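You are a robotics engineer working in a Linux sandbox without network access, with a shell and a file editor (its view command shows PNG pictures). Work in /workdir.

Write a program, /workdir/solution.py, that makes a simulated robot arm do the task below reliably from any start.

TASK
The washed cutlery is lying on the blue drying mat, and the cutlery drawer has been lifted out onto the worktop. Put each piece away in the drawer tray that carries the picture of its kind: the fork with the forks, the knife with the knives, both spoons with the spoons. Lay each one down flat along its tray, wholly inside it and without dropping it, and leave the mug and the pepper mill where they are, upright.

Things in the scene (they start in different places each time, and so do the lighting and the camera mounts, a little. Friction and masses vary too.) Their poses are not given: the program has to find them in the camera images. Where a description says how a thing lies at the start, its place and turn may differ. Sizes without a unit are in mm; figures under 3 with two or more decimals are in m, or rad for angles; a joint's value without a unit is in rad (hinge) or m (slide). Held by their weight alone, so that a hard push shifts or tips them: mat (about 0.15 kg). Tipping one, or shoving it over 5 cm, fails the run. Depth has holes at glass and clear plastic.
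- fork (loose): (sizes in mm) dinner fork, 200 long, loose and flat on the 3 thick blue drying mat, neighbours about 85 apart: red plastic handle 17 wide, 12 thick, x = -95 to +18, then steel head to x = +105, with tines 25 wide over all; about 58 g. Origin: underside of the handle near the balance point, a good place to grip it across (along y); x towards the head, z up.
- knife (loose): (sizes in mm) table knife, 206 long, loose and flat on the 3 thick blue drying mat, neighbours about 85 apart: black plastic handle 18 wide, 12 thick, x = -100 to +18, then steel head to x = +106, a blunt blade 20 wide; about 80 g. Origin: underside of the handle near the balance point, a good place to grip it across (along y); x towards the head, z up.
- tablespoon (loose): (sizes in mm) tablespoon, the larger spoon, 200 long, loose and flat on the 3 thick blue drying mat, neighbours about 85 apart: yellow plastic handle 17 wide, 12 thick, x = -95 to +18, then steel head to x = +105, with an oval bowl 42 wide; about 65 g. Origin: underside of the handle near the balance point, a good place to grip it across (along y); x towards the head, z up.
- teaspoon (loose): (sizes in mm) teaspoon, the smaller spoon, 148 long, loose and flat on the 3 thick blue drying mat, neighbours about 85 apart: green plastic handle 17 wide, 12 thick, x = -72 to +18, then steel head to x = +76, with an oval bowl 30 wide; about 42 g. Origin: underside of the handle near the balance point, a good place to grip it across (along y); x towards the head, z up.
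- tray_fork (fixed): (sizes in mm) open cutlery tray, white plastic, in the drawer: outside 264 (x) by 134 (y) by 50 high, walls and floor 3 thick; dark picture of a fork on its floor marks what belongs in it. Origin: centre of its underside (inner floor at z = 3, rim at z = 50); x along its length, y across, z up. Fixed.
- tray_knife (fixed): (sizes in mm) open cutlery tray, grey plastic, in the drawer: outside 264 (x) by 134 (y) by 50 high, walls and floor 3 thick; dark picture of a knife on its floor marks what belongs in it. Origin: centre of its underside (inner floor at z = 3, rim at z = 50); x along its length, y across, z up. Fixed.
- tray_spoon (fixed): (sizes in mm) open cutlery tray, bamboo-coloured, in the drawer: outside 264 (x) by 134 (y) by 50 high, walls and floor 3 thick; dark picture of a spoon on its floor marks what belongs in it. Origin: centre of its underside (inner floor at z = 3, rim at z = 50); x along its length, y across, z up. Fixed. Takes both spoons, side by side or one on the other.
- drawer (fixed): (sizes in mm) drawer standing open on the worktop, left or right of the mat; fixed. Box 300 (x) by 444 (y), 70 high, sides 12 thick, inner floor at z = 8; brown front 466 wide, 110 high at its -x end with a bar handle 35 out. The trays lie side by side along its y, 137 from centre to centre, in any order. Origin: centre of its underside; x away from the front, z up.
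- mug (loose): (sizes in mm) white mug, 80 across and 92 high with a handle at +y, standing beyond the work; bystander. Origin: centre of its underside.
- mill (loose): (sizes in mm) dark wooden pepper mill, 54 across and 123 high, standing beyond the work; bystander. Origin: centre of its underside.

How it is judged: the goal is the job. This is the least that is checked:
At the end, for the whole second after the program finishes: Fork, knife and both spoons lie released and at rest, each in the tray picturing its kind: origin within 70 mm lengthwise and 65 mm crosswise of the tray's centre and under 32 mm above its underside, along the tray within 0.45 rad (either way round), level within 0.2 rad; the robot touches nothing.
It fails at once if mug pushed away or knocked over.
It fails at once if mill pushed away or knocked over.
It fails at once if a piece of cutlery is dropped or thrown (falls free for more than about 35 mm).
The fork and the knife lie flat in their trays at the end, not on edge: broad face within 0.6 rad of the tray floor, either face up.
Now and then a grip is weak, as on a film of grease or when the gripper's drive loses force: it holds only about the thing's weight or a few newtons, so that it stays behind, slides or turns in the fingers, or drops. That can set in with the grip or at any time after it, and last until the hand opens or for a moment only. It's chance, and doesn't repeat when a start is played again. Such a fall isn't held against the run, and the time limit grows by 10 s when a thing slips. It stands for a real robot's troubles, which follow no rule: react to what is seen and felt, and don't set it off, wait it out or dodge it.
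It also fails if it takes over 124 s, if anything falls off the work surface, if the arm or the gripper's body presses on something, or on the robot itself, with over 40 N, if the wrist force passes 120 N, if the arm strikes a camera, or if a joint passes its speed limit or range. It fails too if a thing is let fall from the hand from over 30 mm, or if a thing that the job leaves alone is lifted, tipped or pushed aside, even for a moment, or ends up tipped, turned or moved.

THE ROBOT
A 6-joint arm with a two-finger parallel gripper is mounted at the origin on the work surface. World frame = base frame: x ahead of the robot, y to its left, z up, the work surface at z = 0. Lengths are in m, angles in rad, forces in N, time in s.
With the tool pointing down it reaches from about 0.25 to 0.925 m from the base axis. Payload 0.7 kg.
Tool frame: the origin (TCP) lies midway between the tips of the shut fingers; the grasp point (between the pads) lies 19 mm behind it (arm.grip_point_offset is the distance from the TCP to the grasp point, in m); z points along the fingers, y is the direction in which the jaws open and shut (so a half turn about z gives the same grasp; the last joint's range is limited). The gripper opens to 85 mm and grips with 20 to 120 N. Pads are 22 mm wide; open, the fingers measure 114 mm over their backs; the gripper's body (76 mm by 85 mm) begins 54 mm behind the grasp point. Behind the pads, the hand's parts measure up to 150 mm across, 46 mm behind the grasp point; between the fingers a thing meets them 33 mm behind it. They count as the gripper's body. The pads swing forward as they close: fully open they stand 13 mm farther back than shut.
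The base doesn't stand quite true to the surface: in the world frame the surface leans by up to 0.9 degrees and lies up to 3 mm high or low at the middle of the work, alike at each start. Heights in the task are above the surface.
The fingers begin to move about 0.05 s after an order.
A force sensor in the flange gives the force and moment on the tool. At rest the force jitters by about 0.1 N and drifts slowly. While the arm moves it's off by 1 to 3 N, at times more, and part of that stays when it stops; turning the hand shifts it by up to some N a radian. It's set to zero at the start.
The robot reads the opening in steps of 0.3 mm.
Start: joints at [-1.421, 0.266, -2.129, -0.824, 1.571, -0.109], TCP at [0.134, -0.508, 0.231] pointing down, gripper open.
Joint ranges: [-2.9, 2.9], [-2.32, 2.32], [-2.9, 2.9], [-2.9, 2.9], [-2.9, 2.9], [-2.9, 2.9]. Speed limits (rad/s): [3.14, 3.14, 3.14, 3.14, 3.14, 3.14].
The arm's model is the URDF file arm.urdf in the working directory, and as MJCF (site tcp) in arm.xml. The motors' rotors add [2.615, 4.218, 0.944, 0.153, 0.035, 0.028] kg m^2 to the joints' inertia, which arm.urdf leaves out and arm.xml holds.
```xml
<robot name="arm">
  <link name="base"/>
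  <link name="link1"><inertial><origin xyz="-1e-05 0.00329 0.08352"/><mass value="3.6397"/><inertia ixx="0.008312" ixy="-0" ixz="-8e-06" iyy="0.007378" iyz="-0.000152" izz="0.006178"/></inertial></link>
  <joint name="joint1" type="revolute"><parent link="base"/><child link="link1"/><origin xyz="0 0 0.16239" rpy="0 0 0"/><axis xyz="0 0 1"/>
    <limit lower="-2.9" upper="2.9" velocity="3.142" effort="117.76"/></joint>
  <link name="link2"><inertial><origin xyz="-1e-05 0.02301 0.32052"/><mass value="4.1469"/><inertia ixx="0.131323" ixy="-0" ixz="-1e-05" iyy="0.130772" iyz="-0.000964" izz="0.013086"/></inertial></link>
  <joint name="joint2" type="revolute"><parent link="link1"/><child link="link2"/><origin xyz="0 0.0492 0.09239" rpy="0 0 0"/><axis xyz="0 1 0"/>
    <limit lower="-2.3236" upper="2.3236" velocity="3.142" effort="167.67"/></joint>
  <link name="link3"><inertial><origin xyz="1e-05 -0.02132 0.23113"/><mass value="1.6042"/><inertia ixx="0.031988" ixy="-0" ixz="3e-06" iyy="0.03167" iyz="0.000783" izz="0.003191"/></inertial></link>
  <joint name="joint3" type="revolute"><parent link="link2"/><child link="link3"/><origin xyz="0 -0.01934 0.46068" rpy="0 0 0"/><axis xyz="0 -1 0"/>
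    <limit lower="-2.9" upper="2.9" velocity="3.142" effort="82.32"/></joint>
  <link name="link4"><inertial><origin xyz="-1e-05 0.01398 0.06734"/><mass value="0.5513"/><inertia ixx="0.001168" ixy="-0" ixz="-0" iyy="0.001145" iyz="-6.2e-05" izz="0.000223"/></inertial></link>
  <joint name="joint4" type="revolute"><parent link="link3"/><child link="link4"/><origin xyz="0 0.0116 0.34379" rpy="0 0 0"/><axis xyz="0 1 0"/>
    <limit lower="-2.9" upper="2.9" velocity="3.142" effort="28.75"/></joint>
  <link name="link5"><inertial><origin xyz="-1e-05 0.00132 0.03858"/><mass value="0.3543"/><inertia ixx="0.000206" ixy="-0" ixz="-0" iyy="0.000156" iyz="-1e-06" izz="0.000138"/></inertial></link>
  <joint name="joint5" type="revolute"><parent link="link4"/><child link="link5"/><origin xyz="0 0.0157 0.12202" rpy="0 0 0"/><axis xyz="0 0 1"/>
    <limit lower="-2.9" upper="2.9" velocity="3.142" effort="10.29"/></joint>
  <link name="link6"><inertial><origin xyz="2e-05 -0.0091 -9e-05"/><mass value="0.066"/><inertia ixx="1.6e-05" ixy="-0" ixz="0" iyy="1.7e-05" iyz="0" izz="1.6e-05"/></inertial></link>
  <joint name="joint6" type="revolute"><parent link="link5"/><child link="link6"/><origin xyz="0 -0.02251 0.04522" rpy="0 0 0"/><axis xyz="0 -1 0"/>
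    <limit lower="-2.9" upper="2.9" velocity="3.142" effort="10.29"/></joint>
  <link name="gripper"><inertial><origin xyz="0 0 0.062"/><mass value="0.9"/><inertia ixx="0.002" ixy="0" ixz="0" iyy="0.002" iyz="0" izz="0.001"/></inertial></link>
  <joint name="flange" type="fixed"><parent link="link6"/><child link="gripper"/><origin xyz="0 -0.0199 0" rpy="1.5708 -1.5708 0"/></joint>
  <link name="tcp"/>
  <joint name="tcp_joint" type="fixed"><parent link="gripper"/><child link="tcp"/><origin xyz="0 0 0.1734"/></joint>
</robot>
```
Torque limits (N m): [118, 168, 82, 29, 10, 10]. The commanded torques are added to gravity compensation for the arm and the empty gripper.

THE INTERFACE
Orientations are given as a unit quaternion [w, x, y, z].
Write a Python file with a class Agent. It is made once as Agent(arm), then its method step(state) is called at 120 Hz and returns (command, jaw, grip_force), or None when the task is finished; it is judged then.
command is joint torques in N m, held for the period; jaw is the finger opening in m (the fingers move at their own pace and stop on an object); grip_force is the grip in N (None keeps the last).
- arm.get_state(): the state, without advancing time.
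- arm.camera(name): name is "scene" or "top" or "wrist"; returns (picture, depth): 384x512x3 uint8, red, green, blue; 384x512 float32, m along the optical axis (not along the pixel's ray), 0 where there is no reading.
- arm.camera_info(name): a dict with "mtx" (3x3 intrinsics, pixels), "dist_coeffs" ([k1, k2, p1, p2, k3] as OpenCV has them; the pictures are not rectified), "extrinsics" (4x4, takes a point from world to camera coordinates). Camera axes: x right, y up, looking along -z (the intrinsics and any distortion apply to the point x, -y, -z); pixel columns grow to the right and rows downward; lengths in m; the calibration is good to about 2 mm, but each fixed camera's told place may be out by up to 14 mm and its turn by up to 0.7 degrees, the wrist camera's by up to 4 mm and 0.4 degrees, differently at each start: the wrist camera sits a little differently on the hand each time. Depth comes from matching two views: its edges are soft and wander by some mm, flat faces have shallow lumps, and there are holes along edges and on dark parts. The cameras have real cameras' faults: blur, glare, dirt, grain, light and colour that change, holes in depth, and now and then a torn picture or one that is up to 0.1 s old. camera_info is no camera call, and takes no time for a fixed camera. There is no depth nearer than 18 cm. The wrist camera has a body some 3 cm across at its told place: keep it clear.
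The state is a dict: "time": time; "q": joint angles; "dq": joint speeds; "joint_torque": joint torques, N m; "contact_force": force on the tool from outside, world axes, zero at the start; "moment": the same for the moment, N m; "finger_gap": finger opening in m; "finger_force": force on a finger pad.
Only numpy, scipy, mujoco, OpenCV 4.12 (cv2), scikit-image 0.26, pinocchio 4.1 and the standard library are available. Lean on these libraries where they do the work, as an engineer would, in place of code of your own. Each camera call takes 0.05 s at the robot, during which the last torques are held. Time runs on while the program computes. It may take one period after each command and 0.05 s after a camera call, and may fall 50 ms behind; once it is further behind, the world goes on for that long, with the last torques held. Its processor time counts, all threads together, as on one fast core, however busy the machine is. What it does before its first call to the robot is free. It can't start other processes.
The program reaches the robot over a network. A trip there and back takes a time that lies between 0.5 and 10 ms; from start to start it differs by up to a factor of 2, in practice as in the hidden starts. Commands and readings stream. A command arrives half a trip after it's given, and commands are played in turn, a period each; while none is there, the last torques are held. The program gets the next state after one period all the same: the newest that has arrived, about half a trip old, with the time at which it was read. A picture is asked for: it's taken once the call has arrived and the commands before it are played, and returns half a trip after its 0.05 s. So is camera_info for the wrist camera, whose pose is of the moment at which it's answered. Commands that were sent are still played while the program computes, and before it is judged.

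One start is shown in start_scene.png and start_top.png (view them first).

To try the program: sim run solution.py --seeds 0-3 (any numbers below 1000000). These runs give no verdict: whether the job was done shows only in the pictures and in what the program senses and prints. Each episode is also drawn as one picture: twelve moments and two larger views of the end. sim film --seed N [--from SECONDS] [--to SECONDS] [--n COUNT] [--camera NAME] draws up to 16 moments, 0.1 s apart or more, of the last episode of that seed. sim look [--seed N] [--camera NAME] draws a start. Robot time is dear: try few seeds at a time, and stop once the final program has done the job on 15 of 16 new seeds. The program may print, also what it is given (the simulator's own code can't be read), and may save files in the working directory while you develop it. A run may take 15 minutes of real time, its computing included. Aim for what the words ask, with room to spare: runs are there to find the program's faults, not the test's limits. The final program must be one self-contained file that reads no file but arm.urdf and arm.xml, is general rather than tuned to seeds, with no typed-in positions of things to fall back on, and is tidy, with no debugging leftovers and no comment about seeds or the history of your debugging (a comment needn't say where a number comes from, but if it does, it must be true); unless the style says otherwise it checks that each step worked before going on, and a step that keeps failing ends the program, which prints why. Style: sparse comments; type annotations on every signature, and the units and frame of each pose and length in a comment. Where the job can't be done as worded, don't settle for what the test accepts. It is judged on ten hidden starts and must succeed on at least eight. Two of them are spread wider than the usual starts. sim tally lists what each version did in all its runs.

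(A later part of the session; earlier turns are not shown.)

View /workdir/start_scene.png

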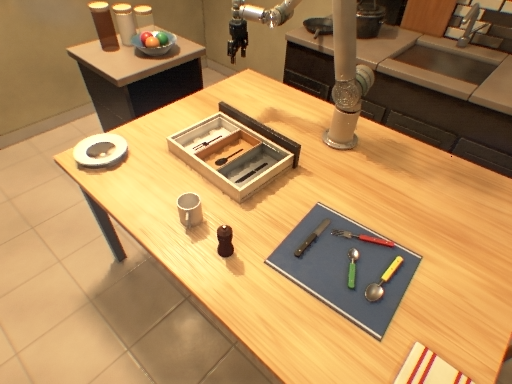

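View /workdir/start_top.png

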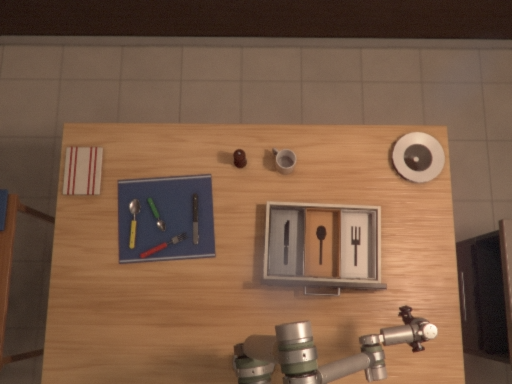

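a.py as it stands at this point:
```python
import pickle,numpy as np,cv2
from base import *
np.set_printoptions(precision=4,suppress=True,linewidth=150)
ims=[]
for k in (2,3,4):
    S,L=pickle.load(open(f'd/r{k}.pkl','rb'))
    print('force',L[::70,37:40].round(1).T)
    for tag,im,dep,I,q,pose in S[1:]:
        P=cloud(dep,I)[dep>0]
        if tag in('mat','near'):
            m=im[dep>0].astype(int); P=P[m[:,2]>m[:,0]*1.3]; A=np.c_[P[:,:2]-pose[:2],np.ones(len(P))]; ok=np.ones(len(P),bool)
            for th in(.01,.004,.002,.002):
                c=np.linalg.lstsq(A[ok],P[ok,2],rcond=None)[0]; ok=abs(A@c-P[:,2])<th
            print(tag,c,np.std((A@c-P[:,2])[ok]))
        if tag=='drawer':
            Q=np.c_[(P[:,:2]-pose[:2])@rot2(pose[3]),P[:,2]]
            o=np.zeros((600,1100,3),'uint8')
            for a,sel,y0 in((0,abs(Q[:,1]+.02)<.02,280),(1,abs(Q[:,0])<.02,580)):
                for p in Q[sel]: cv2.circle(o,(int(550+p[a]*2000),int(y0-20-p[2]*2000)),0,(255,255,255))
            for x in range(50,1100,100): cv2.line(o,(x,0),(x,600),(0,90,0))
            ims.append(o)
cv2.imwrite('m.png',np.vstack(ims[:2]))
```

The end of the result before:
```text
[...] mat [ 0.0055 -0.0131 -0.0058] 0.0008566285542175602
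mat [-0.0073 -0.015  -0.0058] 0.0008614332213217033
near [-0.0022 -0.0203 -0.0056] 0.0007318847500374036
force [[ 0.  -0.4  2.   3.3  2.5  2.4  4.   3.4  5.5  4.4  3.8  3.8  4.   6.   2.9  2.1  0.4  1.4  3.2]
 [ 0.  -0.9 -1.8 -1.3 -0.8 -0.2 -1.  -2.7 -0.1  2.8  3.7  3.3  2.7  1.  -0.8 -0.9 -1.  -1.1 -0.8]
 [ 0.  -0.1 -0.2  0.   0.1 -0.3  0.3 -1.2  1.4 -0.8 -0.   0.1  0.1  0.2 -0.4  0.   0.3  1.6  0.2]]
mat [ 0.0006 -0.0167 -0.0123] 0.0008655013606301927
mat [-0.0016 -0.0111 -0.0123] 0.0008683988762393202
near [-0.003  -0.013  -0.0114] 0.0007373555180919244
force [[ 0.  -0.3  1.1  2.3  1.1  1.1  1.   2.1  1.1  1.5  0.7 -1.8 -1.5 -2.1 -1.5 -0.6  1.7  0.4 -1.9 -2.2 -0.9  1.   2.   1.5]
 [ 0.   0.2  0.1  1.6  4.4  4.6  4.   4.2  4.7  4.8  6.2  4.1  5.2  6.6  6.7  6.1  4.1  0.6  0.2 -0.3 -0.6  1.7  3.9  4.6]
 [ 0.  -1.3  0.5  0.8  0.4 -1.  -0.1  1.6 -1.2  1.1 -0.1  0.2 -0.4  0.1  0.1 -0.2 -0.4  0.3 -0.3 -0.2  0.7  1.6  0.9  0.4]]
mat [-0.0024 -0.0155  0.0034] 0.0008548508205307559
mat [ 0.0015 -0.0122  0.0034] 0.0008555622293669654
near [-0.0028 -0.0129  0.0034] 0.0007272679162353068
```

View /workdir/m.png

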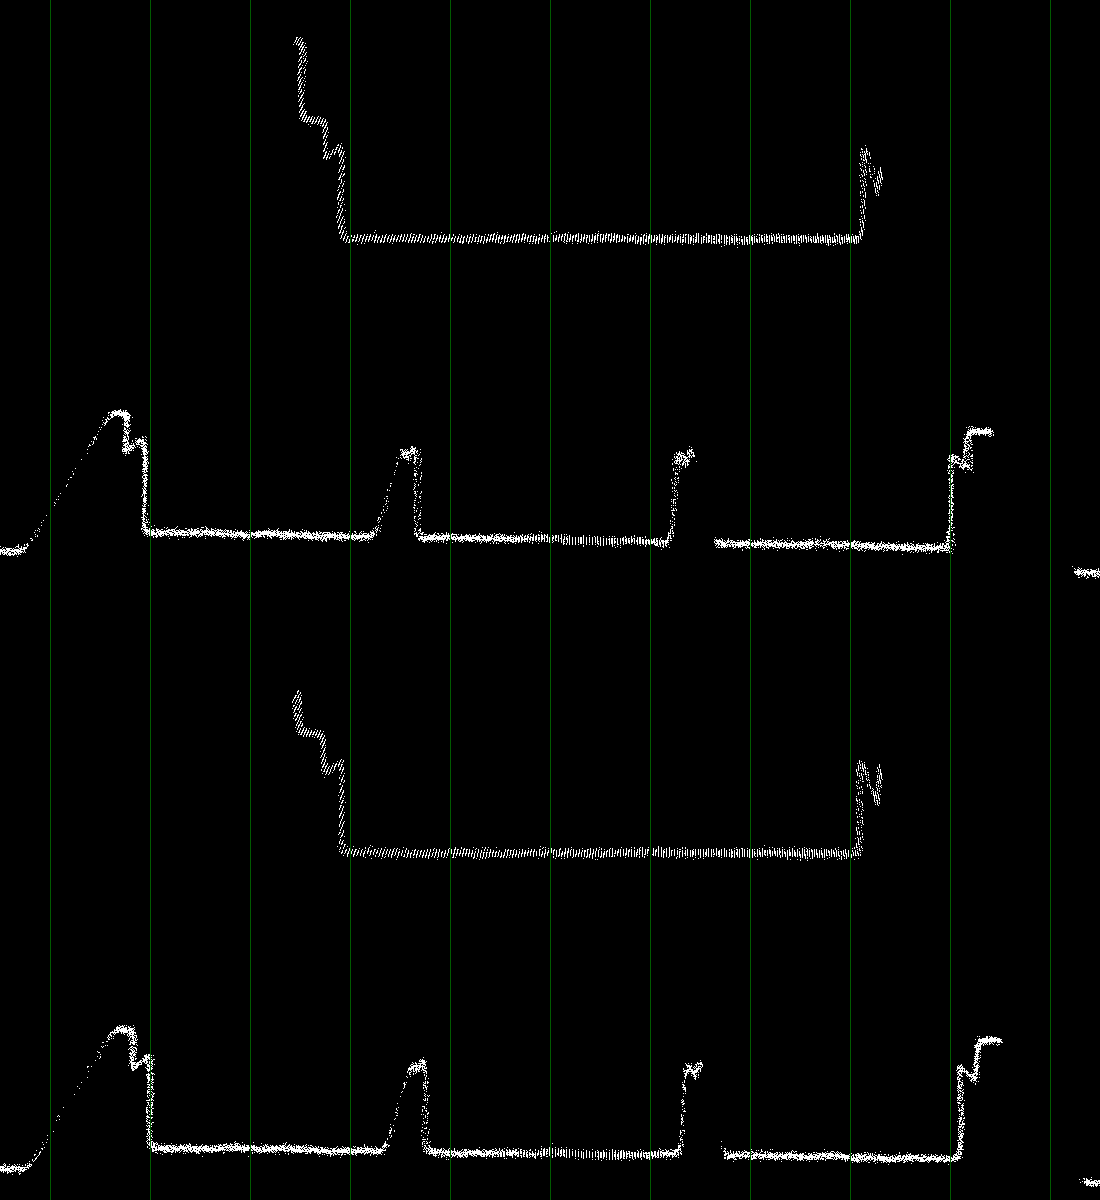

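```bash
cd /workdir; cat > solution.py <<'E'
"""Puts the cutlery from the drying mat into the drawer trays that picture its kind.

Lengths are in m, angles in rad, forces in N and times in s. Positions are in the world frame
unless a comment names another. A hand pose is [x, y, z, yaw] of the TCP with the fingers
pointing down; yaw is the heading of the tool's x axis, the side that carries the wrist camera.
"""
from __future__ import annotations

from dataclasses import dataclass
from itertools import permutations, product
from typing import Any, Callable, Generator, Iterator

import cv2
import mujoco
import numpy as np
from scipy.optimize import least_squares

Array = np.ndarray
Steps = Generator[Array, None, Any]  # yields joint torques in N m, one set a period

DT = 1 / 120
GRIP_FORCE = 40.0
ATTEMPTS = 5

# Heights above the work surface, m.
CARRY_HEIGHT = 0.16
SURVEY_HEIGHT = 0.35
TRAY_FLOOR = 0.011
TRAY_RIM = 0.058
DRAWER_SIDE = 0.070
DRAWER_FRONT = 0.110

# Drawer frame (origin at the centre of its underside, x away from the front), m.
TRAY_CENTRES = (-0.137, 0.0, 0.137)  # y
TRAY_HALF = np.array([0.129, 0.064])  # inside, x and y
DRAWER_HALF = np.array([0.150, 0.222])  # outside, x and y
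SPOON_LANE = 0.019  # y from the tray's centre line to each spoon

# Piece frame (origin under the handle, x towards the head), m.
HANDLE_FRONT = 0.018  # x
HANDLE_WIDTH = 0.0175
HANDLE_THICKNESS = 0.012

# Tool frame, m.
TIP_CLEARANCE = 0.0015  # from the fingertips to what the piece lies on
HAND_LEVELS = (0.0, 0.015, 0.025, 0.037, 0.046, 0.053, 0.072, 0.085)  # behind the TCP
HAND_BEYOND_JAW = (0.008, 0.009, 0.0145, 0.016, 0.027, 0.033, 0.045, 0.055)  # y, from a pad's face
HAND_HALF_DEPTH = (0.011, 0.011, 0.014, 0.014, 0.020, 0.020, 0.020, 0.043)  # x
CAMERA_AHEAD = 0.082  # x
CAMERA_ABOVE = 0.142  # behind the TCP
MAX_REACH = 0.89  # from the base axis
MIN_REACH = 0.26


@dataclass(frozen=True)
class Kind:
    name: str
    picture: str
    butt: float  # x of the handle's end, piece frame, m
    tip: float  # x of the head's end, piece frame, m
    head_half: float  # half the head's width, m
    hue: tuple[float, float] | None  # the handle's hue and its tolerance, degrees; None for black


KINDS = (
    Kind("fork", "fork", -0.095, 0.105, 0.0125, (0.0, 20.0)),
    Kind("tablespoon", "spoon", -0.095, 0.105, 0.021, (55.0, 19.0)),
    Kind("teaspoon", "spoon", -0.072, 0.076, 0.015, (125.0, 45.0)),
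    Kind("knife", "knife", -0.100, 0.106, 0.010, None),
)


class Failure(Exception):
    """A step that keeps failing; it ends the program."""


def wrap(angle: Any, period: float = 2 * np.pi) -> Any:
    return (angle + period / 2) % period - period / 2


def rotation(yaw: float) -> Array:
    c, s = np.cos(yaw), np.sin(yaw)
    return np.array([[c, -s], [s, c]])


def heading(yaw: float) -> Array:
    return np.array([np.cos(yaw), np.sin(yaw)])


def azimuth(xy: Array) -> float:
    return float(np.arctan2(xy[1], xy[0]))


def outward(yaw: float, xy: Array) -> float:
    """Of yaw and its half turn, the one that points away from the base at xy."""
    return azimuth(xy) + wrap(yaw - azimuth(xy), np.pi)


def fit_plane(xy: Array, z: Array) -> Array:
    """Robust [dz/dx, dz/dy, z at the origin] of the plane on which most points lie."""
    design = np.c_[xy, np.ones(len(z))]
    plane = np.array([0.0, 0.0, np.median(z)])
    for band in (0.015, 0.008, 0.005, 0.004):
        near = np.abs(design @ plane - z) < band
        plane = np.linalg.lstsq(design[near], z[near], rcond=None)[0]
    return plane


def plane_z(plane: Array, xy: Array) -> Any:
    return xy @ plane[:2] + plane[2]


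# ---------------------------------------------------------------- perception

class View:
    """A picture with the world point (m) behind each pixel."""

    rays: dict[bytes, Array] = {}

    def __init__(self, picture: Array, depth: Array, info: dict[str, Any], shift: Array) -> None:
        """shift: correction of the camera's told place, world x and y, m."""
        self.matrix = np.asarray(info["mtx"], float)
        self.distortion = np.asarray(info["dist_coeffs"], float)
        self.pose = np.linalg.inv(info["extrinsics"])  # camera to world
        self.pose[:2, 3] += shift
        self.picture = cv2.medianBlur(picture, 3)
        depth = cv2.medianBlur(depth, 3)
        self.valid = depth > 0
        pose = self.pose[:3].astype(np.float32)
        self.points = cv2.transform(self.pixel_rays(depth.shape) * depth[..., None], pose)

    def pixel_rays(self, shape: tuple[int, ...]) -> Array:
        key = self.matrix.tobytes() + self.distortion.tobytes()
        if key not in View.rays:
            pixels = np.indices(shape, np.float32)[::-1].reshape(2, -1).T
            flat = cv2.undistortPoints(pixels[:, None].copy(), self.matrix, self.distortion)
            x, y = flat.reshape(*shape, 2).transpose(2, 0, 1)
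            View.rays[key] = np.dstack([x, -y, -np.ones_like(x)])
        return View.rays[key]

    def colours_at(self, points: Array) -> Array:
        """The picture sampled at a grid of world points."""
        local = (points.reshape(-1, 3) - self.pose[:3, 3]) @ self.pose[:3, :3] * [1, -1, -1]
        pixels = cv2.projectPoints(local, np.zeros(3), np.zeros(3), self.matrix, self.distortion)[0]
        pixels = pixels.reshape(*points.shape[:2], 2).astype(np.float32)
        return cv2.remap(self.picture, pixels, None, cv2.INTER_LINEAR, borderMode=cv2.BORDER_REPLICATE)

    def over_worktop(self) -> Array:
        x, y, z = self.points.transpose(2, 0, 1)
        return self.valid & (z > -0.04) & (z < 0.15) & (np.hypot(x, y) > 0.15) & (np.hypot(x, y) < 1.1)


def drawer_heights(local: Array, margin: float) -> Array:
    """Height of the empty drawer above the surface at drawer-frame xy, its walls grown by margin."""
    x, y = local[..., 0], np.abs(local[..., 1])
    box = (np.abs(x) < DRAWER_HALF[0] + margin) & (y < DRAWER_HALF[1] + margin)
    across = np.minimum(y, np.abs(y - TRAY_CENTRES[2]))
    floor = (np.abs(x) < TRAY_HALF[0] - margin) & (across < TRAY_HALF[1] - margin)
    side = (np.abs(x) > DRAWER_HALF[0] - 0.012 - margin) | (y > DRAWER_HALF[1] - 0.012 - margin)
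    front = (np.abs(x + 0.159) < 0.009 + margin) & (y < 0.233 + margin)
    return np.select([front, floor, box & side, box], [DRAWER_FRONT, TRAY_FLOOR, DRAWER_SIDE, TRAY_RIM])


@dataclass
class Drawer:
    xy: Array  # its origin
    yaw: float

    def local(self, xy: Array) -> Array:
        return (xy - self.xy) @ rotation(self.yaw)

    def world(self, local: Array) -> Array:
        return local @ rotation(self.yaw).T + self.xy


def surface_in(view: View) -> Array:
    points = view.points[view.over_worktop()][::7]
    points = points[points[:, 2] < 0.035]
    return fit_plane(points[:, :2], points[:, 2])


def spot_mat(view: View) -> Array | None:
    """Rough centre of the blue mat."""
    red, _, blue = view.picture.astype(np.float32).transpose(2, 0, 1)
    low = view.over_worktop() & (view.points[..., 2] < 0.04)
    bluish = (low & (blue > 0.95 * red)).astype(np.uint8)
    bluish = cv2.morphologyEx(bluish, cv2.MORPH_OPEN, np.ones((2, 2)))
    bluish = cv2.morphologyEx(bluish, cv2.MORPH_CLOSE, np.ones((5, 5)))
    count, labels, stats, _ = cv2.connectedComponentsWithStats(bluish)
    blobs = [(labels == i) & low for i in range(1, count) if stats[i, cv2.CC_STAT_AREA] > 1000]
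    if not blobs:
        return None
    blueness = np.maximum(blue / (red + 1) - 0.95, 0)
    blob = max(blobs, key=lambda mask: blueness[mask].sum())
    return np.array(cv2.minAreaRect(view.points[blob][:, :2].copy())[0])


def spot_drawer(view: View, surface: Array) -> Drawer | None:
    """Rough pose of the drawer, by matching its relief to a height map."""
    cell, size, half = 0.008, 280, 36  # m, cells, cells
    corner = np.array([-0.4, -1.12])
    points = view.points[view.over_worktop()]
    index = np.clip((points[:, :2] - corner) / cell + 0.5, 0, size - 1).astype(int)
    relief = np.zeros((size, size), np.float32)
    np.maximum.at(relief, tuple(index.T), points[:, 2] - plane_z(surface, points[:, :2]))
    relief = cv2.GaussianBlur(relief, (0, 0), 1.0)
    grid = (np.indices((2 * half + 1,) * 2).transpose(1, 2, 0) - half) * cell
    best, drawer = 0.0, None
    for yaw in np.radians(np.arange(-90, 91, 4)):
        model = drawer_heights(grid @ rotation(yaw), 0.003).astype(np.float32)
        model = cv2.GaussianBlur(model, (0, 0), 1.0)
        _, score, _, at = cv2.minMaxLoc(cv2.matchTemplate(relief, model - model.mean(), cv2.TM_CCORR))
        score /= model.var() * model.size
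        if score > max(best, 0.4):
            best, drawer = score, Drawer(corner + (np.array(at[::-1]) + half) * cell, yaw)
    return drawer


def surface_around(view: View, drawer: Drawer) -> Array:
    """The work surface's plane, from the worktop and the tray floors in view."""
    points = view.points[view.over_worktop()][::11]
    model = drawer_heights(drawer.local(points[:, :2]), 0.015)
    low = (model <= TRAY_FLOOR) & (points[:, 2] - model < 0.035)
    return fit_plane(points[low, :2], (points[:, 2] - model)[low])


def fit_drawer(view: View, rough: Drawer) -> Drawer | None:
    """Pose of the drawer from the inner tray walls that face the camera."""
    points = view.points[view.over_worktop()]
    height = points[:, 2] - plane_z(surface_around(view, rough), points[:, :2])
    inside = (np.abs(rough.local(points[:, :2])) < DRAWER_HALF + 0.01).all(axis=1)
    walls = points[inside & (height > 0.02) & (height < 0.048), :2].astype(float)
    if len(walls) < 500:
        return None
    walls = walls[::len(walls) // 1500 + 1]
    eye = rough.local(view.pose[:2, 3])
    faces = [(0, side * TRAY_HALF[0], side) for side in (-1, 1)]
    faces += [(1, y + side * TRAY_HALF[1], side) for y in TRAY_CENTRES for side in (-1, 1)]
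    faces = [(axis, at) for axis, at, side in faces if (at - eye[axis]) * side > 0]
    axes, places = (np.array(column) for column in zip(*faces))

    def offsets(pose: Array) -> Array:
        return Drawer(pose[:2], pose[2]).local(walls)[:, axes] - places

    def misfit(pose: Array) -> Array:
        return np.abs(offsets(pose)).min(axis=1)

    pose = np.r_[rough.xy, rough.yaw]
    for scale in (0.015, 0.004, 0.0012):
        pose = least_squares(misfit, pose, loss="cauchy", f_scale=scale, max_nfev=25).x
    on_face = np.abs(offsets(pose)) < 0.003
    if on_face.any(axis=1).mean() < 0.55 or min(on_face[:, axes == a].sum() for a in (0, 1)) < 40:
        return None
    return Drawer(pose[:2], pose[2])


def read_pictures(view: View, drawer: Drawer) -> dict[str, float] | None:
    """Drawer-frame y of the tray for each picture. The fork is a comb, the spoon a blob, the knife a bar."""
    step = 0.0015
    surface = surface_around(view, drawer)
    grid = np.stack(np.meshgrid(np.arange(-0.1, 0.1, step), np.arange(-0.033, 0.033, step), indexing="ij"), -1)
    likeness = []
    for y in TRAY_CENTRES:
        xy = drawer.world(grid + [0, y])
        grey = view.colours_at(np.dstack([xy, plane_z(surface, xy) + TRAY_FLOOR])).mean(axis=2)
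        ground = np.linspace(grey[:, :5].mean(axis=1), grey[:, -5:].mean(axis=1), grey.shape[1], axis=1)
        ratio = grey / (ground + 1)
        dark = ratio < min(0.85, (1 + np.percentile(ratio, 5)) / 2)
        dark = dark[dark.any(axis=1)]
        ink = dark.sum(axis=1) * step
        span = (dark.shape[1] - dark.argmax(axis=1) - dark[:, ::-1].argmax(axis=1)) * step
        comb = np.sum((span > 0.027) & (ink < 0.8 * span)) * step
        blob = np.sum((span > 0.027) & (ink >= 0.8 * span)) * step
        bar = np.sum((span > 0.013) & (span <= 0.027)) * step
        likeness.append({"fork": min(comb / 0.04, 1), "spoon": min(blob / 0.035, 1) - min(comb / 0.04, 1),
                         "knife": min(bar / 0.12, 1)})
    ranked = sorted((sum(tray[name] for tray, name in zip(likeness, order)), order)
                    for order in permutations(likeness[0]))
    if ranked[-1][0] - ranked[-2][0] < 0.6:
        return None
    return dict(zip(ranked[-1][1], TRAY_CENTRES))


@dataclass
class Piece:
    kind: Kind
    top: Array  # the handle's upper face above the piece's origin
    axis: Array  # unit vector towards the head
    thickness: float  # from the handle's upper face down to what is beside it, m
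    doubt: float  # up to 1 when the whole handle and the head's side are clear

    @property
    def yaw(self) -> float:
        return azimuth(self.axis)

    @property
    def sure(self) -> bool:
        return self.doubt <= 1

    def at(self, x: float) -> Array:
        """World point on the handle's upper face, or its prolongation, at piece-frame x."""
        return self.top + x * self.axis

    def middle(self) -> Array:
        return self.at((self.kind.butt + self.kind.tip) / 2)[:2]


class Scene:
    """What stands out from the worktop and the empty drawer in a wrist view."""

    def __init__(self, view: View, drawer: Drawer) -> None:
        self.surface = surface_around(view, drawer)
        self.seen = view.over_worktop()
        self.points = view.points[self.seen]
        xy = self.points[:, :2]
        self.rise = self.points[:, 2] - plane_z(self.surface, xy) - drawer_heights(drawer.local(xy), 0.005)
        self.raised = self.rise > 0.006
        hsv = cv2.cvtColor(view.picture, cv2.COLOR_RGB2HSV)[self.seen].astype(np.float32)
        self.hue, self.saturation, self.value = hsv[:, 0] * 2, hsv[:, 1] / 255, hsv[:, 2]

    def handle_masks(self, kind: Kind) -> Iterator[Array]:
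        """Selections of points at several thresholds, as light and exposure vary."""
        if kind.hue:
            tinted = self.raised & (np.abs(wrap(self.hue - kind.hue[0], 360)) < kind.hue[1]) & (self.value > 35)
            for saturation in (0.45, 0.32, 0.2):
                yield tinted & (self.saturation > saturation)
        else:
            plain = self.raised & (self.saturation * self.value < 42)
            for value in (45, 65, 90, 120):
                yield plain & (self.value < value)
            for rise in (0.0085, 0.0105):
                yield plain & (self.rise > rise) & (self.value < 170)

    def blobs(self, selection: Array) -> Iterator[Array]:
        mask = np.zeros(self.seen.shape, np.uint8)
        mask[self.seen] = selection
        mask = cv2.morphologyEx(mask, cv2.MORPH_CLOSE, np.ones((3, 3)))
        mask = cv2.morphologyEx(mask, cv2.MORPH_OPEN, np.ones((3, 3)))
        mask = cv2.morphologyEx(mask, cv2.MORPH_CLOSE, np.ones((7, 7)))
        count, labels, stats, _ = cv2.connectedComponentsWithStats(mask)
        labels = labels[self.seen][selection]
        points = self.points[selection]
        for i in range(1, count):
            if stats[i, cv2.CC_STAT_AREA] > 200:
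                yield points[labels == i].astype(float)

    def fit_handle(self, kind: Kind, blob: Array) -> Piece | None:
        centre = blob.mean(axis=0)
        axis = np.linalg.eigh(np.cov(blob.T))[1][:, -1]
        if abs(axis[2]) > 0.8:
            return None
        across = np.r_[heading(azimuth(axis) + np.pi / 2), 0]
        frame = np.c_[axis, across, np.cross(axis, across)]
        local = (blob - centre) @ frame
        back, front = np.percentile(local[:, 0], [0.5, 99.5])
        right, left = np.percentile(local[:, 1], [3, 97])
        shortfall = HANDLE_FRONT - kind.butt - (front - back)
        if not (-0.025 < shortfall < 0.06 and 0.008 < left - right < 0.025):
            return None
        centre += frame @ [(back + front) / 2, (left + right) / 2, np.percentile(local[:, 2], 65)]
        half = (front - back) / 2

        near = np.abs(self.points[:, :2] - centre[:2]).max(axis=1) < 0.13
        x, y, z = ((self.points[near] - centre) @ frame).T
        rise = self.rise[near]
        beside = (np.abs(x) < half) & (np.abs(y) > 0.013) & (np.abs(y) < 0.035) & (rise > -0.008)
        if beside.sum() < 30:
            return None
        ground = np.percentile(rise[beside], 40)
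        steel = (rise > min(ground, 0.003) + 0.0035) & (z > -0.011) & (z < 0.008)
        heads = []
        for side in (-1, 1):
            slot = np.floor((side * x - half - 0.003) / 0.004).astype(int)
            band = (slot >= 0) & (slot < 10) & (np.abs(y) < 0.006 + 0.001 * slot)
            total = np.bincount(slot[band], minlength=10)
            filled = np.bincount(slot[band & steel], minlength=10) > 0.12 * total
            heads.append(np.average(np.where(total > 5, filled, 0.4), weights=np.linspace(2, 0.5, 10)))
        if heads[0] > heads[1]:
            axis = -axis
        doubt = max(abs(shortfall) / 0.012, abs(left - right - 0.015) / 0.007)
        doubt += 4 * max(0.0, 0.55 - abs(heads[0] - heads[1]))
        on_top = (np.abs(x) < half - 0.01) & (np.abs(y) < 0.004)
        thickness = np.median(rise[on_top]) - ground if on_top.any() else HANDLE_THICKNESS
        return Piece(kind, centre + axis * (half - HANDLE_FRONT), axis, thickness, doubt)

    def find(self, kind: Kind) -> Piece | None:
        fits = [self.fit_handle(kind, blob) for mask in self.handle_masks(kind) for blob in self.blobs(mask)]
        fits = [fit for fit in fits if fit]
        if kind.hue is None:
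            fits = [fit for fit in fits if not self.coloured(fit)]
        return min(fits, key=lambda fit: fit.doubt, default=None)

    def coloured(self, piece: Piece) -> bool:
        """Whether a seemingly black handle is a coloured one in the shade, or the head of one."""
        x, y = ((self.points[:, :2] - piece.top[:2]) @ rotation(piece.yaw)).T
        body = self.raised & (np.abs(x) < 0.1) & (np.abs(y) < 0.006)
        return np.mean((self.saturation[body] > 0.45) & (self.value[body] > 50)) > 0.25


# ---------------------------------------------------------------- grasp planning

@dataclass
class Grasp:
    pose: Array  # hand pose with the fingertips level with the handle's underside
    opening: float  # m
    along: float  # piece-frame x of the fingers, m
    clearance: float  # from the hand to the nearest other thing, m


def hand_clearance(pose: Array, opening: float, obstacles: Array) -> float:
    x, y = np.abs((obstacles[:, :2] - pose[:2]) @ rotation(pose[3])).T
    level = obstacles[:, 2] - pose[2]
    gap = np.maximum(x - np.interp(level, HAND_LEVELS, HAND_HALF_DEPTH),
                     y - np.interp(level, HAND_LEVELS, HAND_BEYOND_JAW) - opening / 2)
    to_camera = np.linalg.norm(obstacles[:, :2] - pose[:2] - CAMERA_AHEAD * heading(pose[3]), axis=1) - 0.025
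    gap = np.where(level > CAMERA_ABOVE - 0.025, np.minimum(gap, to_camera), gap)
    gap = np.sort(np.r_[gap[level > 0.0045], [1.0] * 4])
    return float(gap[3])


def plan_grasp(piece: Piece, scene: Scene, drawer: Drawer) -> Grasp:
    """The grip across the handle that is nearest the balance point and leaves the fingers room."""
    x, y, z = (scene.points - piece.top).T
    x, y = (np.c_[x, y] @ rotation(piece.yaw)).T
    own_half = np.where(x < HANDLE_FRONT, HANDLE_WIDTH / 2, piece.kind.head_half) + 0.005
    own = (np.abs(y) < own_half) & (z < x * np.tan(np.arcsin(piece.axis[2])) + 0.008)
    things = scene.points[~own & (scene.rise > 0.004) & (np.hypot(x, y) < 0.16)][::2]
    grid = piece.top[:2] + (np.indices((80, 80)).reshape(2, -1).T - 40) * 0.0025
    model = drawer_heights(drawer.local(grid), 0.0)
    walls = np.c_[grid, model + plane_z(scene.surface, grid)][model > TRAY_FLOOR]
    obstacles = np.r_[things, walls]

    grasps = []
    for along, opening in product((0.0, -0.012, 0.008, -0.025, -0.04), (0.036, 0.031, 0.026)):
        point = piece.at(along) - [0, 0, HANDLE_THICKNESS / np.hypot(*piece.axis[:2])]
        yaw = outward(piece.yaw, point)
        turned = azimuth(point) + wrap(yaw + np.pi - azimuth(point))
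        for choice in [yaw] + [turned] * (abs(turned - azimuth(point)) < 2.5):
            pose = np.r_[point, choice]
            grasp = Grasp(pose, opening, along, hand_clearance(pose, opening, obstacles))
            merit = min(grasp.clearance, 0.005) - 0.12 * abs(along) + 0.25 * opening - 0.001 * (choice != yaw)
            grasps.append((merit, grasp))
    return max(grasps, key=lambda pair: pair[0])[1]


# ---------------------------------------------------------------- motion

class Motion:
    """Computed-torque control of the hand along straight lines."""

    BANDWIDTH = np.array([22.0, 22.0, 24.0, 30.0, 34.0, 34.0])  # rad/s
    DRY_FRICTION = np.array([6.3, 9.0, 3.9, 0.9, 0.4, 0.42])  # N m
    VISCOUS_FRICTION = np.array([3.4, 5.8, 2.8, 0.47, 0.3, 0.33])  # N m s/rad
    INTEGRAL_LIMIT = np.array([8.0, 12.0, 6.0, 2.0, 1.0, 1.0])  # N m

    def __init__(self) -> None:
        self.model = mujoco.MjModel.from_xml_path("arm.xml")
        self.model.opt.gravity[:] = 0
        self.data = mujoco.MjData(self.model)
        self.integral = np.zeros(6)
        self.state: dict[str, Any] = {}
        self.q = np.zeros(6)  # commanded joint angles
        self.pose = np.zeros(4)  # commanded hand pose
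        self.force = np.zeros(3)  # smoothed force on the tool, world axes

    def sense(self, state: dict[str, Any]) -> None:
        first = not self.state
        self.state = state
        self.force = self.force + 0.4 * (state["contact_force"] - self.force)
        if first:
            self.q = np.array(state["q"])
            self.pose = np.r_[self.tcp(), self.q[0] - self.q[5]]

    def forward(self, q: Array) -> tuple[Array, Array]:
        self.data.qpos[:] = q
        mujoco.mj_kinematics(self.model, self.data)
        return self.data.site_xpos[0].copy(), self.data.site_xmat[0].reshape(3, 3).copy()

    def tcp(self) -> Array:
        return self.forward(self.state["q"])[0]

    def inverse(self, pose: Array) -> Array:
        c, s = heading(pose[3])
        wanted = np.array([[c, s, 0], [s, -c, 0], [0, 0, -1]])
        q, jacobian = self.q, np.zeros((6, 6))
        for _ in range(2):
            place, turn = self.forward(q)
            mujoco.mj_comPos(self.model, self.data)
            mujoco.mj_jacSite(self.model, self.data, jacobian[:3], jacobian[3:], 0)
            error = np.r_[pose[:3] - place, cv2.Rodrigues(wanted @ turn.T)[0].ravel()]
            q = q + np.linalg.solve(jacobian.T @ jacobian + 1e-5 * np.eye(6), jacobian.T @ error)
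        return q

    def torque(self, speed: Array, acceleration: Array) -> Array:
        spring = self.BANDWIDTH ** 2 * (self.q - self.state["q"])
        self.data.qpos[:], self.data.qvel[:] = self.state["q"], speed
        self.data.qacc[:] = acceleration + spring + 1.7 * self.BANDWIDTH * (speed - self.state["dq"])
        mujoco.mj_inverse(self.model, self.data)
        push = np.zeros(6)
        mujoco.mj_mulM(self.model, self.data, push, spring)
        self.integral = np.clip(self.integral + 5 * DT * push, -self.INTEGRAL_LIMIT, self.INTEGRAL_LIMIT)
        friction = self.DRY_FRICTION * np.tanh(speed / 0.01) + self.VISCOUS_FRICTION * speed
        return self.data.qfrc_inverse + self.integral + friction

    def follow(self, poses: Array, stop: Callable[[], bool] | None = None) -> Steps:
        """Passes through one hand pose a period; returns whether stop cut it short."""
        previous = None
        for pose in poses:
            q = self.inverse(pose)
            speed = (q - self.q) / DT
            acceleration = np.zeros(6) if previous is None else (speed - previous) / DT
            yield self.torque(speed, acceleration)
            self.q, self.pose, previous = q, pose, speed
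            if stop and stop():
                return True
        return False

    def move(self, goal: Array, speed: float = 0.55, stop: Callable[[], bool] | None = None) -> Steps:
        """Smooth move to a hand pose at a peak speed in m/s; returns whether stop cut it short."""
        line = np.linspace(self.pose, goal, 21)
        radii = np.hypot(line[:, 0], line[:, 1])
        length = np.linalg.norm(goal[:3] - self.pose[:3])
        joint_turn = abs(goal[3] - self.pose[3] - azimuth(goal) + azimuth(self.pose))
        speed = min(speed, 1.7 * max(radii.min(), MIN_REACH), 0.3 if radii.max() > 0.85 else speed)
        duration = max(0.35, 1.875 * length / speed, np.sqrt(5.8 * length / 2.0), 1.875 * joint_turn / 2.0)
        u = np.linspace(0, 1, int(duration / DT) + 1)[1:, None]
        poses = self.pose + (goal - self.pose) * u ** 3 * (10 - 15 * u + 6 * u ** 2)
        radii = np.hypot(poses[:, :1], poses[:, 1:2])
        poses[:, :2] *= np.clip(radii, MIN_REACH, MAX_REACH + 0.02) / radii
        return (yield from self.follow(poses, stop))

    def hold(self, duration: float) -> Steps:
        for _ in range(int(duration / DT)):
            yield self.torque(np.zeros(6), np.zeros(6))

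    def rest(self) -> Steps:
        """Settles, then leaves the arm to its joint friction so that it stays put while the program thinks."""
        yield from self.hold(0.2)
        self.integral[:] = 0
        yield np.zeros(6)

    def bump_guard(self, limit: float) -> Callable[[], bool]:
        tare = self.force.copy()
        return lambda: bool(np.linalg.norm(self.force - tare) > limit)

    def back_off(self) -> None:
        """Moves the commanded pose to where the hand is, so that it stops pushing."""
        self.pose = np.r_[self.tcp(), self.pose[3]]
        self.q = self.inverse(self.pose)
        self.integral[:] = 0

    def lower_to_touch(self, near: float, lowest: float, push: float) -> Steps:
        """Goes down fast to world z near, then slowly until pushed back; returns that z, or None."""
        blocked = False
        if self.pose[2] > near:
            goal = np.r_[self.pose[:2], near, self.pose[3]]
            blocked = yield from self.move(goal, 0.2, self.bump_guard(push + 4))
        if not blocked:
            yield from self.hold(0.08)
            tare = self.force[2]
            poses = np.tile(self.pose, (max(1, int((self.pose[2] - lowest) / 0.02 / DT)), 1))
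            poses[:, 2] = np.linspace(self.pose[2], lowest, len(poses) + 1)[1:]
            blocked = yield from self.follow(poses, lambda: self.force[2] - tare > push)
        if not blocked:
            return None
        self.back_off()
        return self.pose[2]

    def shift(self, x: float, y: float, z: float, speed: float = 0.3) -> Steps:
        yield from self.move(self.pose + [x, y, z, 0], speed)


# ---------------------------------------------------------------- the job

class Agent:
    def __init__(self, arm: Any) -> None:
        self.arm = arm
        self.motion = Motion()
        self.jaw = 0.036
        self.steps = self.run()
        self.surface = np.zeros(3)  # the work surface's plane
        self.drawer = Drawer(np.zeros(2), 0.0)
        self.mat = np.zeros(2)
        self.trays: dict[str, float] = {}  # drawer-frame y of the tray for each picture
        self.camera_error = np.zeros(2)  # wrist camera's true less its told place, along and left of yaw
        self.height_error = 0.0  # felt less seen z
        self.pieces: dict[Kind, Piece] = {}  # as last seen

    def step(self, state: dict[str, Any]) -> tuple[Array, float, float] | None:
        self.motion.sense(state)
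        torque = next(self.steps, None)
        return None if torque is None else (torque, self.jaw, GRIP_FORCE)

    def say(self, text: str) -> None:
        print(f"{self.motion.state['time']:6.1f} s  {text}")

    def run(self) -> Steps:
        try:
            yield from self.find_work()
            yield from self.survey_mat()
            yield from self.survey_drawer()
            pending = list(KINDS)
            for _ in range(3):
                for kind in pending:
                    yield from self.put_away(kind)
                pending = yield from self.inspect_trays()
                if not pending:
                    self.say("done: all four pieces were seen lying in their trays")
                    break
            else:
                raise Failure(f"the {pending[0].name} keeps failing the last check")
        except Failure as failure:
            self.say(f"giving up: {failure}")
        yield from self.motion.hold(0.2)

    def above(self, xy: Array, height: float, yaw: float) -> Array:
        return np.r_[xy, plane_z(self.surface, xy) + height, yaw]

    def rise(self) -> Steps:
        climb = plane_z(self.surface, self.motion.pose[:2]) + CARRY_HEIGHT - self.motion.pose[2]
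        if climb > 0.02:
            yield from self.motion.shift(0, 0, climb)

    def wrist_view(self, xy: Array, height: float, yaw: float) -> Steps:
        """Takes a wrist picture centred on xy, with the TCP at a height above the surface."""
        xy = xy - (CAMERA_AHEAD - 0.21 * (height + CAMERA_ABOVE)) * heading(yaw)
        xy = xy * np.clip(np.hypot(*xy), MIN_REACH, MAX_REACH - 0.15 * (height - CARRY_HEIGHT)) / np.hypot(*xy)
        yield from self.rise()
        yield from self.motion.move(self.above(xy, height, yaw))
        yield from self.motion.rest()
        picture, depth = self.arm.camera("wrist")
        return View(picture, depth, self.arm.camera_info("wrist"), rotation(yaw) @ self.camera_error)

    def find_work(self) -> Steps:
        for name in ("top", "top", "scene", "top", "scene"):
            yield from self.motion.rest()
            view = View(*self.arm.camera(name), self.arm.camera_info(name), np.zeros(2))
            self.surface = surface_in(view)
            mat, drawer = spot_mat(view), spot_drawer(view, self.surface)
            if mat is not None and drawer:
                self.mat, self.drawer = mat, drawer
                return
        raise Failure("the fixed cameras do not show the mat and the drawer")

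    def survey_mat(self) -> Steps:
        """Finds the pieces from opposite headings; the difference gives the wrist camera's offset."""
        sightings: dict[Kind, list[tuple[Array, Array]]] = {kind: [] for kind in KINDS}
        for turn in (-np.pi / 2, np.pi / 2, 0.0, -2.3, 2.3):
            yaw = azimuth(self.mat) + turn
            scene = Scene((yield from self.wrist_view(self.mat, SURVEY_HEIGHT, yaw)), self.drawer)
            self.surface = scene.surface
            for kind in KINDS:
                piece = scene.find(kind)
                if piece and (piece.sure or kind not in self.pieces):
                    self.pieces[kind] = piece
                if piece and piece.sure:
                    sightings[kind].append((rotation(yaw), piece.at(kind.butt / 2)[:2]))
            errors = [np.linalg.solve(seen[0][0] - turned, place - seen[0][1])
                      for seen in sightings.values() for turned, place in seen[1:]]
            errors = [error for error in errors if np.hypot(*error) < 0.012]
            if len(errors) >= 2:
                self.camera_error = np.median(errors, axis=0)
                return
        raise Failure("the cutlery on the mat cannot be made out")

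    def survey_drawer(self) -> Steps:
        for attempt in range(ATTEMPTS):
            yaw = self.drawer.yaw + 0.15 * attempt * (-1) ** attempt
            view = yield from self.wrist_view(self.drawer.xy, SURVEY_HEIGHT, yaw)
            drawer = fit_drawer(view, self.drawer)
            trays = drawer and read_pictures(view, drawer)
            self.drawer = drawer or self.drawer
            if trays:
                self.trays = trays
                self.surface = surface_around(view, drawer)
                self.say(f"trays from right to left: {', '.join(trays)}")
                return
        raise Failure("the trays and their pictures cannot be made out")

    def look_closely(self, kind: Kind, xy: Array, yaw: float) -> Steps:
        """Homes in on a piece near xy; returns it with the scene around it, or None."""
        for turn in (0.0, 0.0, 0.6, -0.6):
            view = yield from self.wrist_view(xy, CARRY_HEIGHT, outward(yaw, xy) + turn)
            scene = Scene(view, self.drawer)
            piece = scene.find(kind)
            if piece is None:
                return None
            if piece.sure and np.linalg.norm(piece.middle() - xy) < 0.06:
                self.pieces[kind] = piece
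                return piece, scene
            xy, yaw = (piece.middle() if piece.sure else piece.at(kind.butt / 4)[:2]), piece.yaw
        return None

    def locate(self, kind: Kind, xy: Array, yaw: float) -> Steps:
        """Finds a piece near xy or, failing that, anywhere around; returns it with its scene."""
        found = yield from self.look_closely(kind, xy, yaw)
        if found:
            return found
        self.say(f"searching for the {kind.name}")
        between = (self.mat + self.drawer.xy) / 2
        places = [xy, between, self.drawer.xy, self.mat, xy - 0.2 * heading(azimuth(xy)),
                  xy + 0.2 * heading(azimuth(xy))]
        for turn, place in product((0.0, 1.3), places):
            view = yield from self.wrist_view(place, SURVEY_HEIGHT, azimuth(place) + turn)
            piece = Scene(view, self.drawer).find(kind)
            if piece and (found := (yield from self.look_closely(kind, piece.middle(), piece.yaw))):
                return found
        raise Failure(f"the {kind.name} is nowhere to be seen")

    def is_stowed(self, piece: Piece, surface: Array) -> bool:
        kind = piece.kind
        ends = self.drawer.local(np.array([piece.at(kind.butt)[:2], piece.at(kind.tip)[:2]]))
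        ends = np.abs(ends - [0, self.trays[kind.picture]])
        height = piece.top[2] - plane_z(surface, piece.top[:2]) - TRAY_FLOOR
        allowed = HANDLE_THICKNESS + (0.014 if kind.picture == "spoon" else 0.004)
        return bool((ends < TRAY_HALF + 0.003).all() and height < allowed and abs(piece.axis[2]) < 0.15
                    and abs(wrap(piece.yaw - self.drawer.yaw, np.pi)) < 0.3)

    def put_away(self, kind: Kind) -> Steps:
        last = self.pieces.get(kind)
        xy, yaw = (last.middle(), last.yaw) if last else (self.mat, azimuth(self.mat))
        for attempt in range(ATTEMPTS + 1):
            piece, scene = yield from self.locate(kind, xy, yaw)
            if self.is_stowed(piece, scene.surface):
                self.say(f"the {kind.name} lies in its tray")
                return
            if attempt == ATTEMPTS:
                break
            xy, yaw = piece.middle(), piece.yaw
            grasp = plan_grasp(piece, scene, self.drawer)
            if (yield from self.pick(piece, grasp)):
                yield from self.place(piece, grasp)
                xy, yaw = self.motion.pose[:2], self.motion.pose[3]
        raise Failure(f"the {kind.name} is not in its tray after {ATTEMPTS} tries")

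    def holding(self) -> bool:
        return 0.008 < self.motion.state["finger_gap"] < 0.024

    def pick(self, piece: Piece, grasp: Grasp) -> Steps:
        """Grips and lifts a piece; returns whether it is in the hand."""
        motion, name = self.motion, piece.kind.name
        self.jaw = grasp.opening
        yield from motion.move(self.above(grasp.pose[:2], CARRY_HEIGHT - 0.02, grasp.pose[3]))
        underside = grasp.pose[2] + self.height_error
        supported = piece.thickness < HANDLE_THICKNESS + 0.003 and abs(piece.axis[2]) < 0.1
        touch = yield from motion.lower_to_touch(underside + 0.017, underside - (0.009 if supported else 0.001), 4.0)
        if touch is not None:
            if touch > underside + 0.008:
                self.say(f"the fingers were stopped above the {name}")
                yield from self.rise()
                return False
            if supported:
                self.height_error = touch - grasp.pose[2]
            yield from motion.shift(0, 0, TIP_CLEARANCE + 0.001)
        self.jaw = 0.0
        yield from motion.hold(0.55)
        if self.holding():
            yield from self.rise()
        if self.holding():
            return True
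        self.say(f"the {name} stayed behind")
        self.jaw = grasp.opening
        yield from motion.hold(0.4)
        yield from self.rise()
        return False

    def slot(self, piece: Piece, grasp: Grasp) -> Array:
        """Hand pose above the tray at which the held piece lies lengthwise in its place."""
        kind = piece.kind
        centre = np.array([0.0, self.trays[kind.picture]])
        head = np.sign(heading(grasp.pose[3]) @ piece.axis[:2])
        centre[0] = head * (grasp.along - (kind.butt + kind.tip) / 2)
        if kind.picture == "spoon":
            mate = next((other for key, other in self.pieces.items() if key.picture == "spoon" and key != kind), None)
            offset = self.drawer.local(mate.top[:2]) - [0, centre[1]] if mate else TRAY_HALF
            if (np.abs(offset) < TRAY_HALF).all():
                centre[1] -= np.copysign(SPOON_LANE, offset[1])
            else:
                centre[1] -= np.copysign(SPOON_LANE, centre[1])
            # The two bowls are staggered by setting the shorter spoon back.
            centre[0] -= head * 0.6 * (KINDS[1].tip - kind.tip)
        return self.above(self.drawer.world(centre), CARRY_HEIGHT, self.drawer.yaw)

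    def place(self, piece: Piece, grasp: Grasp) -> Steps:
        """Carries the held piece to its tray and lets go once it is felt to rest there."""
        motion, name = self.motion, piece.kind.name
        goal = self.slot(piece, grasp)
        lost_at: list[Array] = []

        def watch() -> bool:
            if not lost_at and not self.holding():
                lost_at.append(motion.pose)
            return False

        yield from motion.move(goal, stop=watch)
        if lost_at:
            self.say(f"the {name} slipped out of the hand")
            self.jaw = grasp.opening
            yield from motion.move(lost_at[0])
            return
        floor = plane_z(self.surface, goal[:2]) + TRAY_FLOOR + self.height_error
        touch = yield from motion.lower_to_touch(floor + 0.014, floor - 0.008, 5.0)
        self.jaw = 0.025
        yield from motion.hold(0.4)
        yield from motion.shift(0, 0, 0.015)
        yield from self.rise()
        self.jaw = 0.036

    def inspect_trays(self) -> Steps:
        """Returns the kinds that are not seen lying in their trays."""
        view = yield from self.wrist_view(self.drawer.xy, SURVEY_HEIGHT - 0.06, self.drawer.yaw)
        scene = Scene(view, self.drawer)
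        pending = []
        for kind in KINDS:
            piece, surface = scene.find(kind), scene.surface
            if not (piece and piece.sure and self.is_stowed(piece, surface)):
                last = self.pieces[kind]
                piece, close = yield from self.locate(kind, last.middle(), last.yaw)
                if not self.is_stowed(piece, close.surface):
                    pending.append(kind)
        return pending
E
cat > off.py <<'E'
import pickle,sys,time,numpy as np
from solution import *
np.set_printoptions(precision=4,suppress=True,linewidth=150)
for k in (2,3,4):
    S,L=pickle.load(open(f'd/r{k}.pkl','rb'))
    for tag,im,dep,I,q,pose in S:
        t=time.process_time(); v=View(im,dep,I,np.zeros(2))
        if tag=='top':
            s=surface_in(v); dr=spot_drawer(v,s); print(s,spot_mat(v),dr)
        elif tag=='drawer':
            dr=fit_drawer(v,dr); print(dr,read_pictures(v,dr))
        else:
            sc=Scene(v,dr)
            for kd in KINDS:
                p=sc.find(kd)
                if p: print('  ',tag,kd.name,p.top,p.axis,round(p.thickness,4),round(p.doubt,2), plan_grasp(p,sc,dr) if tag=='near' else '')
        print(tag,'t',round(time.process_time()-t,2))
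E
python off.py
```

```text
[-0.0048 -0.0124  0.    ] [0.5001 0.2244] Drawer(xy=array([ 0.384, -0.344]), yaw=np.float64(-0.10471975511965978))
top t 0.38
Drawer(xy=array([ 0.3968, -0.3478]), yaw=np.float64(-0.09408362348623636)) {'fork': -0.137, 'knife': 0.0, 'spoon': 0.137}
drawer t 0.39
tray t 0.09
   mat fork [0.5092 0.0793 0.008 ] [ 0.8894 -0.4568  0.0168] 0.0122 0.79 
   mat tablespoon [0.5807 0.3467 0.0048] [ 0.7266 -0.687   0.0122] 0.012 0.58 
   mat teaspoon [0.5257 0.195  0.0064] [0.6849 0.7285 0.009 ] 0.0116 0.24 
   mat knife [0.4028 0.2583 0.0048] [ 0.3757  0.9266 -0.016 ] 0.012 0.28 
mat t 0.49
   mat fork [0.4957 0.0835 0.0078] [ 0.8871 -0.4615 -0.0052] 0.0118 0.4 
   mat tablespoon [0.5684 0.3504 0.0032] [ 0.7281 -0.6854 -0.0011] 0.0119 1.64 
   mat teaspoon [0.5125 0.199  0.0064] [ 0.6883  0.7252 -0.0155] 0.0123 0.22 
   mat knife [0.3903 0.2628 0.0064] [ 0.382   0.9241 -0.0138] 0.0122 0.44 
mat t 0.26
   near fork [0.498  0.0771 0.0092] [ 0.8747 -0.4846  0.0093] 0.012 0.48 Grasp(pose=array([ 0.498 ,  0.0771, -0.0028, -0.5059]), opening=0.036, along=0.0, clearance=0.03515579655015513)
   near tablespoon [0.5703 0.3442 0.0037] [ 0.7236 -0.6901  0.0119] 0.0121 0.34 Grasp(pose=array([ 0.5703,  0.3442, -0.0083, -0.7617]), opening=0.036, along=0.0, clearance=0.04861582067701649)
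   near teaspoon [0.5145 0.1926 0.0069] [ 0.6857  0.7277 -0.0176] 0.0121 0.43 Grasp(pose=array([ 0.5145,  0.1926, -0.0051,  0.8151]), opening=0.036, along=0.0, clearance=0.072300447441073)
near t 0.31
[-0.0033 -0.0122 -0.0202] [0.4838 0.3751] Drawer(xy=array([ 0.52 , -0.152]), yaw=np.float64(-0.10471975511965978))
top t 0.11
Drawer(xy=array([ 0.5315, -0.1564]), yaw=np.float64(-0.07904353459099354)) {'knife': -0.137, 'fork': 0.0, 'spoon': 0.137}
drawer t 0.06
tray t 0.08
   mat fork [ 0.5069  0.4748 -0.002 ] [ 0.9999  0.0144 -0.0067] 0.0119 0.25 
   mat tablespoon [0.4807 0.2641 0.0019] [-0.9687 -0.2484  0.0022] 0.0119 0.56 
   mat teaspoon [ 0.4868  0.4197 -0.001 ] [ 0.9999 -0.0089 -0.0058] 0.0119 0.28 
   mat knife [0.4978 0.367  0.0004] [0.9985 0.0553 0.0001] 0.0123 0.19 
mat t 0.26
   mat fork [ 0.502   0.4744 -0.0011] [0.9998 0.0193 0.0014] 0.0122 0.33 
   mat tablespoon [0.4752 0.2634 0.0013] [-0.974  -0.2265  0.0063] 0.0121 0.31 
   mat teaspoon [ 0.4821  0.4186 -0.0007] [ 0.9997 -0.0236  0.0061] 0.0122 0.36 
   mat knife [ 0.4916  0.3668 -0.0001] [ 0.9972  0.0743 -0.0019] 0.012 0.36 
mat t 0.25
   near fork [ 0.5032  0.4722 -0.0003] [ 0.9999  0.0124 -0.0082] 0.0123 2.42 Grasp(pose=array([ 0.5032,  0.4722, -0.0123,  0.0124]), opening=0.036, along=0.0, clearance=0.01645516363000159)
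   near tablespoon [0.4784 0.263  0.0026] [-0.9745 -0.2242  0.0063] 0.0121 0.28 Grasp(pose=array([ 0.4784,  0.263 , -0.0094,  0.2261]), opening=0.036, along=0.0, clearance=0.05844092430546163)
   near teaspoon [0.4834 0.4164 0.0003] [ 0.998 -0.063 -0.007] 0.012 0.37 Grasp(pose=array([ 0.4834,  0.4164, -0.0117, -0.063 ]), opening=0.036, along=0.0, clearance=0.013745795127053134)
   near knife [0.4935 0.3655 0.0011] [ 0.9974  0.0718 -0.0092] 0.0123 3.79 Grasp(pose=array([ 0.4935,  0.3655, -0.0109,  0.0719]), opening=0.036, along=0.0, clearance=0.016055250319672063)
near t 0.37
[-0.0035 -0.0039 -0.0052] [ 0.5895 -0.2368] Drawer(xy=array([0.384, 0.328]), yaw=np.float64(0.10471975511965978))
top t 0.12
Drawer(xy=array([0.3919, 0.2996]), yaw=np.float64(0.09413946534266916)) {'spoon': -0.137, 'knife': 0.0, 'fork': 0.137}
drawer t 0.06
tray t 0.08
   mat fork [ 0.5771 -0.2094  0.015 ] [-0.9709  0.2394 -0.0008] 0.0123 0.31 
   mat tablespoon [ 0.588  -0.3781  0.017 ] [ 0.97   -0.2389  0.0458] 0.0108 4.97 
   mat teaspoon [ 0.6133 -0.1183  0.0133] [-0.9824  0.1864  0.0079] 0.0117 0.21 
   mat knife [ 0.6089 -0.2986  0.016 ] [-0.9958 -0.0919  0.0036] 0.0119 0.36 
mat t 0.34
   mat fork [ 0.5805 -0.2055  0.0145] [-0.9718  0.2359 -0.0077] 0.0118 0.32 
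   mat tablespoon [ 0.5906 -0.3776  0.0167] [ 0.9941 -0.1082 -0.0039] 0.0119 0.54 
   mat teaspoon [ 0.6177 -0.1134  0.0137] [-0.9789  0.2044 -0.0029] 0.012 0.37 
   mat knife [ 0.613  -0.2944  0.0157] [-0.9962 -0.0869 -0.0057] 0.0121 0.44 
mat t 0.31
   near fork [ 0.5771 -0.2067  0.0149] [-0.9722  0.2343 -0.001 ] 0.012 0.33 Grasp(pose=array([ 0.5771, -0.2067,  0.0029, -0.2365]), opening=0.036, along=0.0, clearance=0.04319812811995913)
   near tablespoon [ 0.5865 -0.3778  0.017 ] [ 0.9972 -0.075  -0.0016] 0.012 0.35 Grasp(pose=array([ 0.5865, -0.3778,  0.005 , -0.075 ]), opening=0.036, along=0.0, clearance=0.04014755953454642)
   near teaspoon [ 0.6139 -0.116   0.0136] [-0.9807  0.1954  0.0004] 0.012 0.35 Grasp(pose=array([ 0.6139, -0.116 ,  0.0016, -0.1967]), opening=0.036, along=0.0, clearance=0.056676621212001524)
   near knife [ 0.6075 -0.2957  0.016 ] [-0.9962 -0.0874  0.0032] 0.012 0.28 Grasp(pose=array([ 0.6075, -0.2957,  0.004 ,  0.0876]), opening=0.036, along=0.0, clearance=0.03523992993655331)
near t 0.68
```

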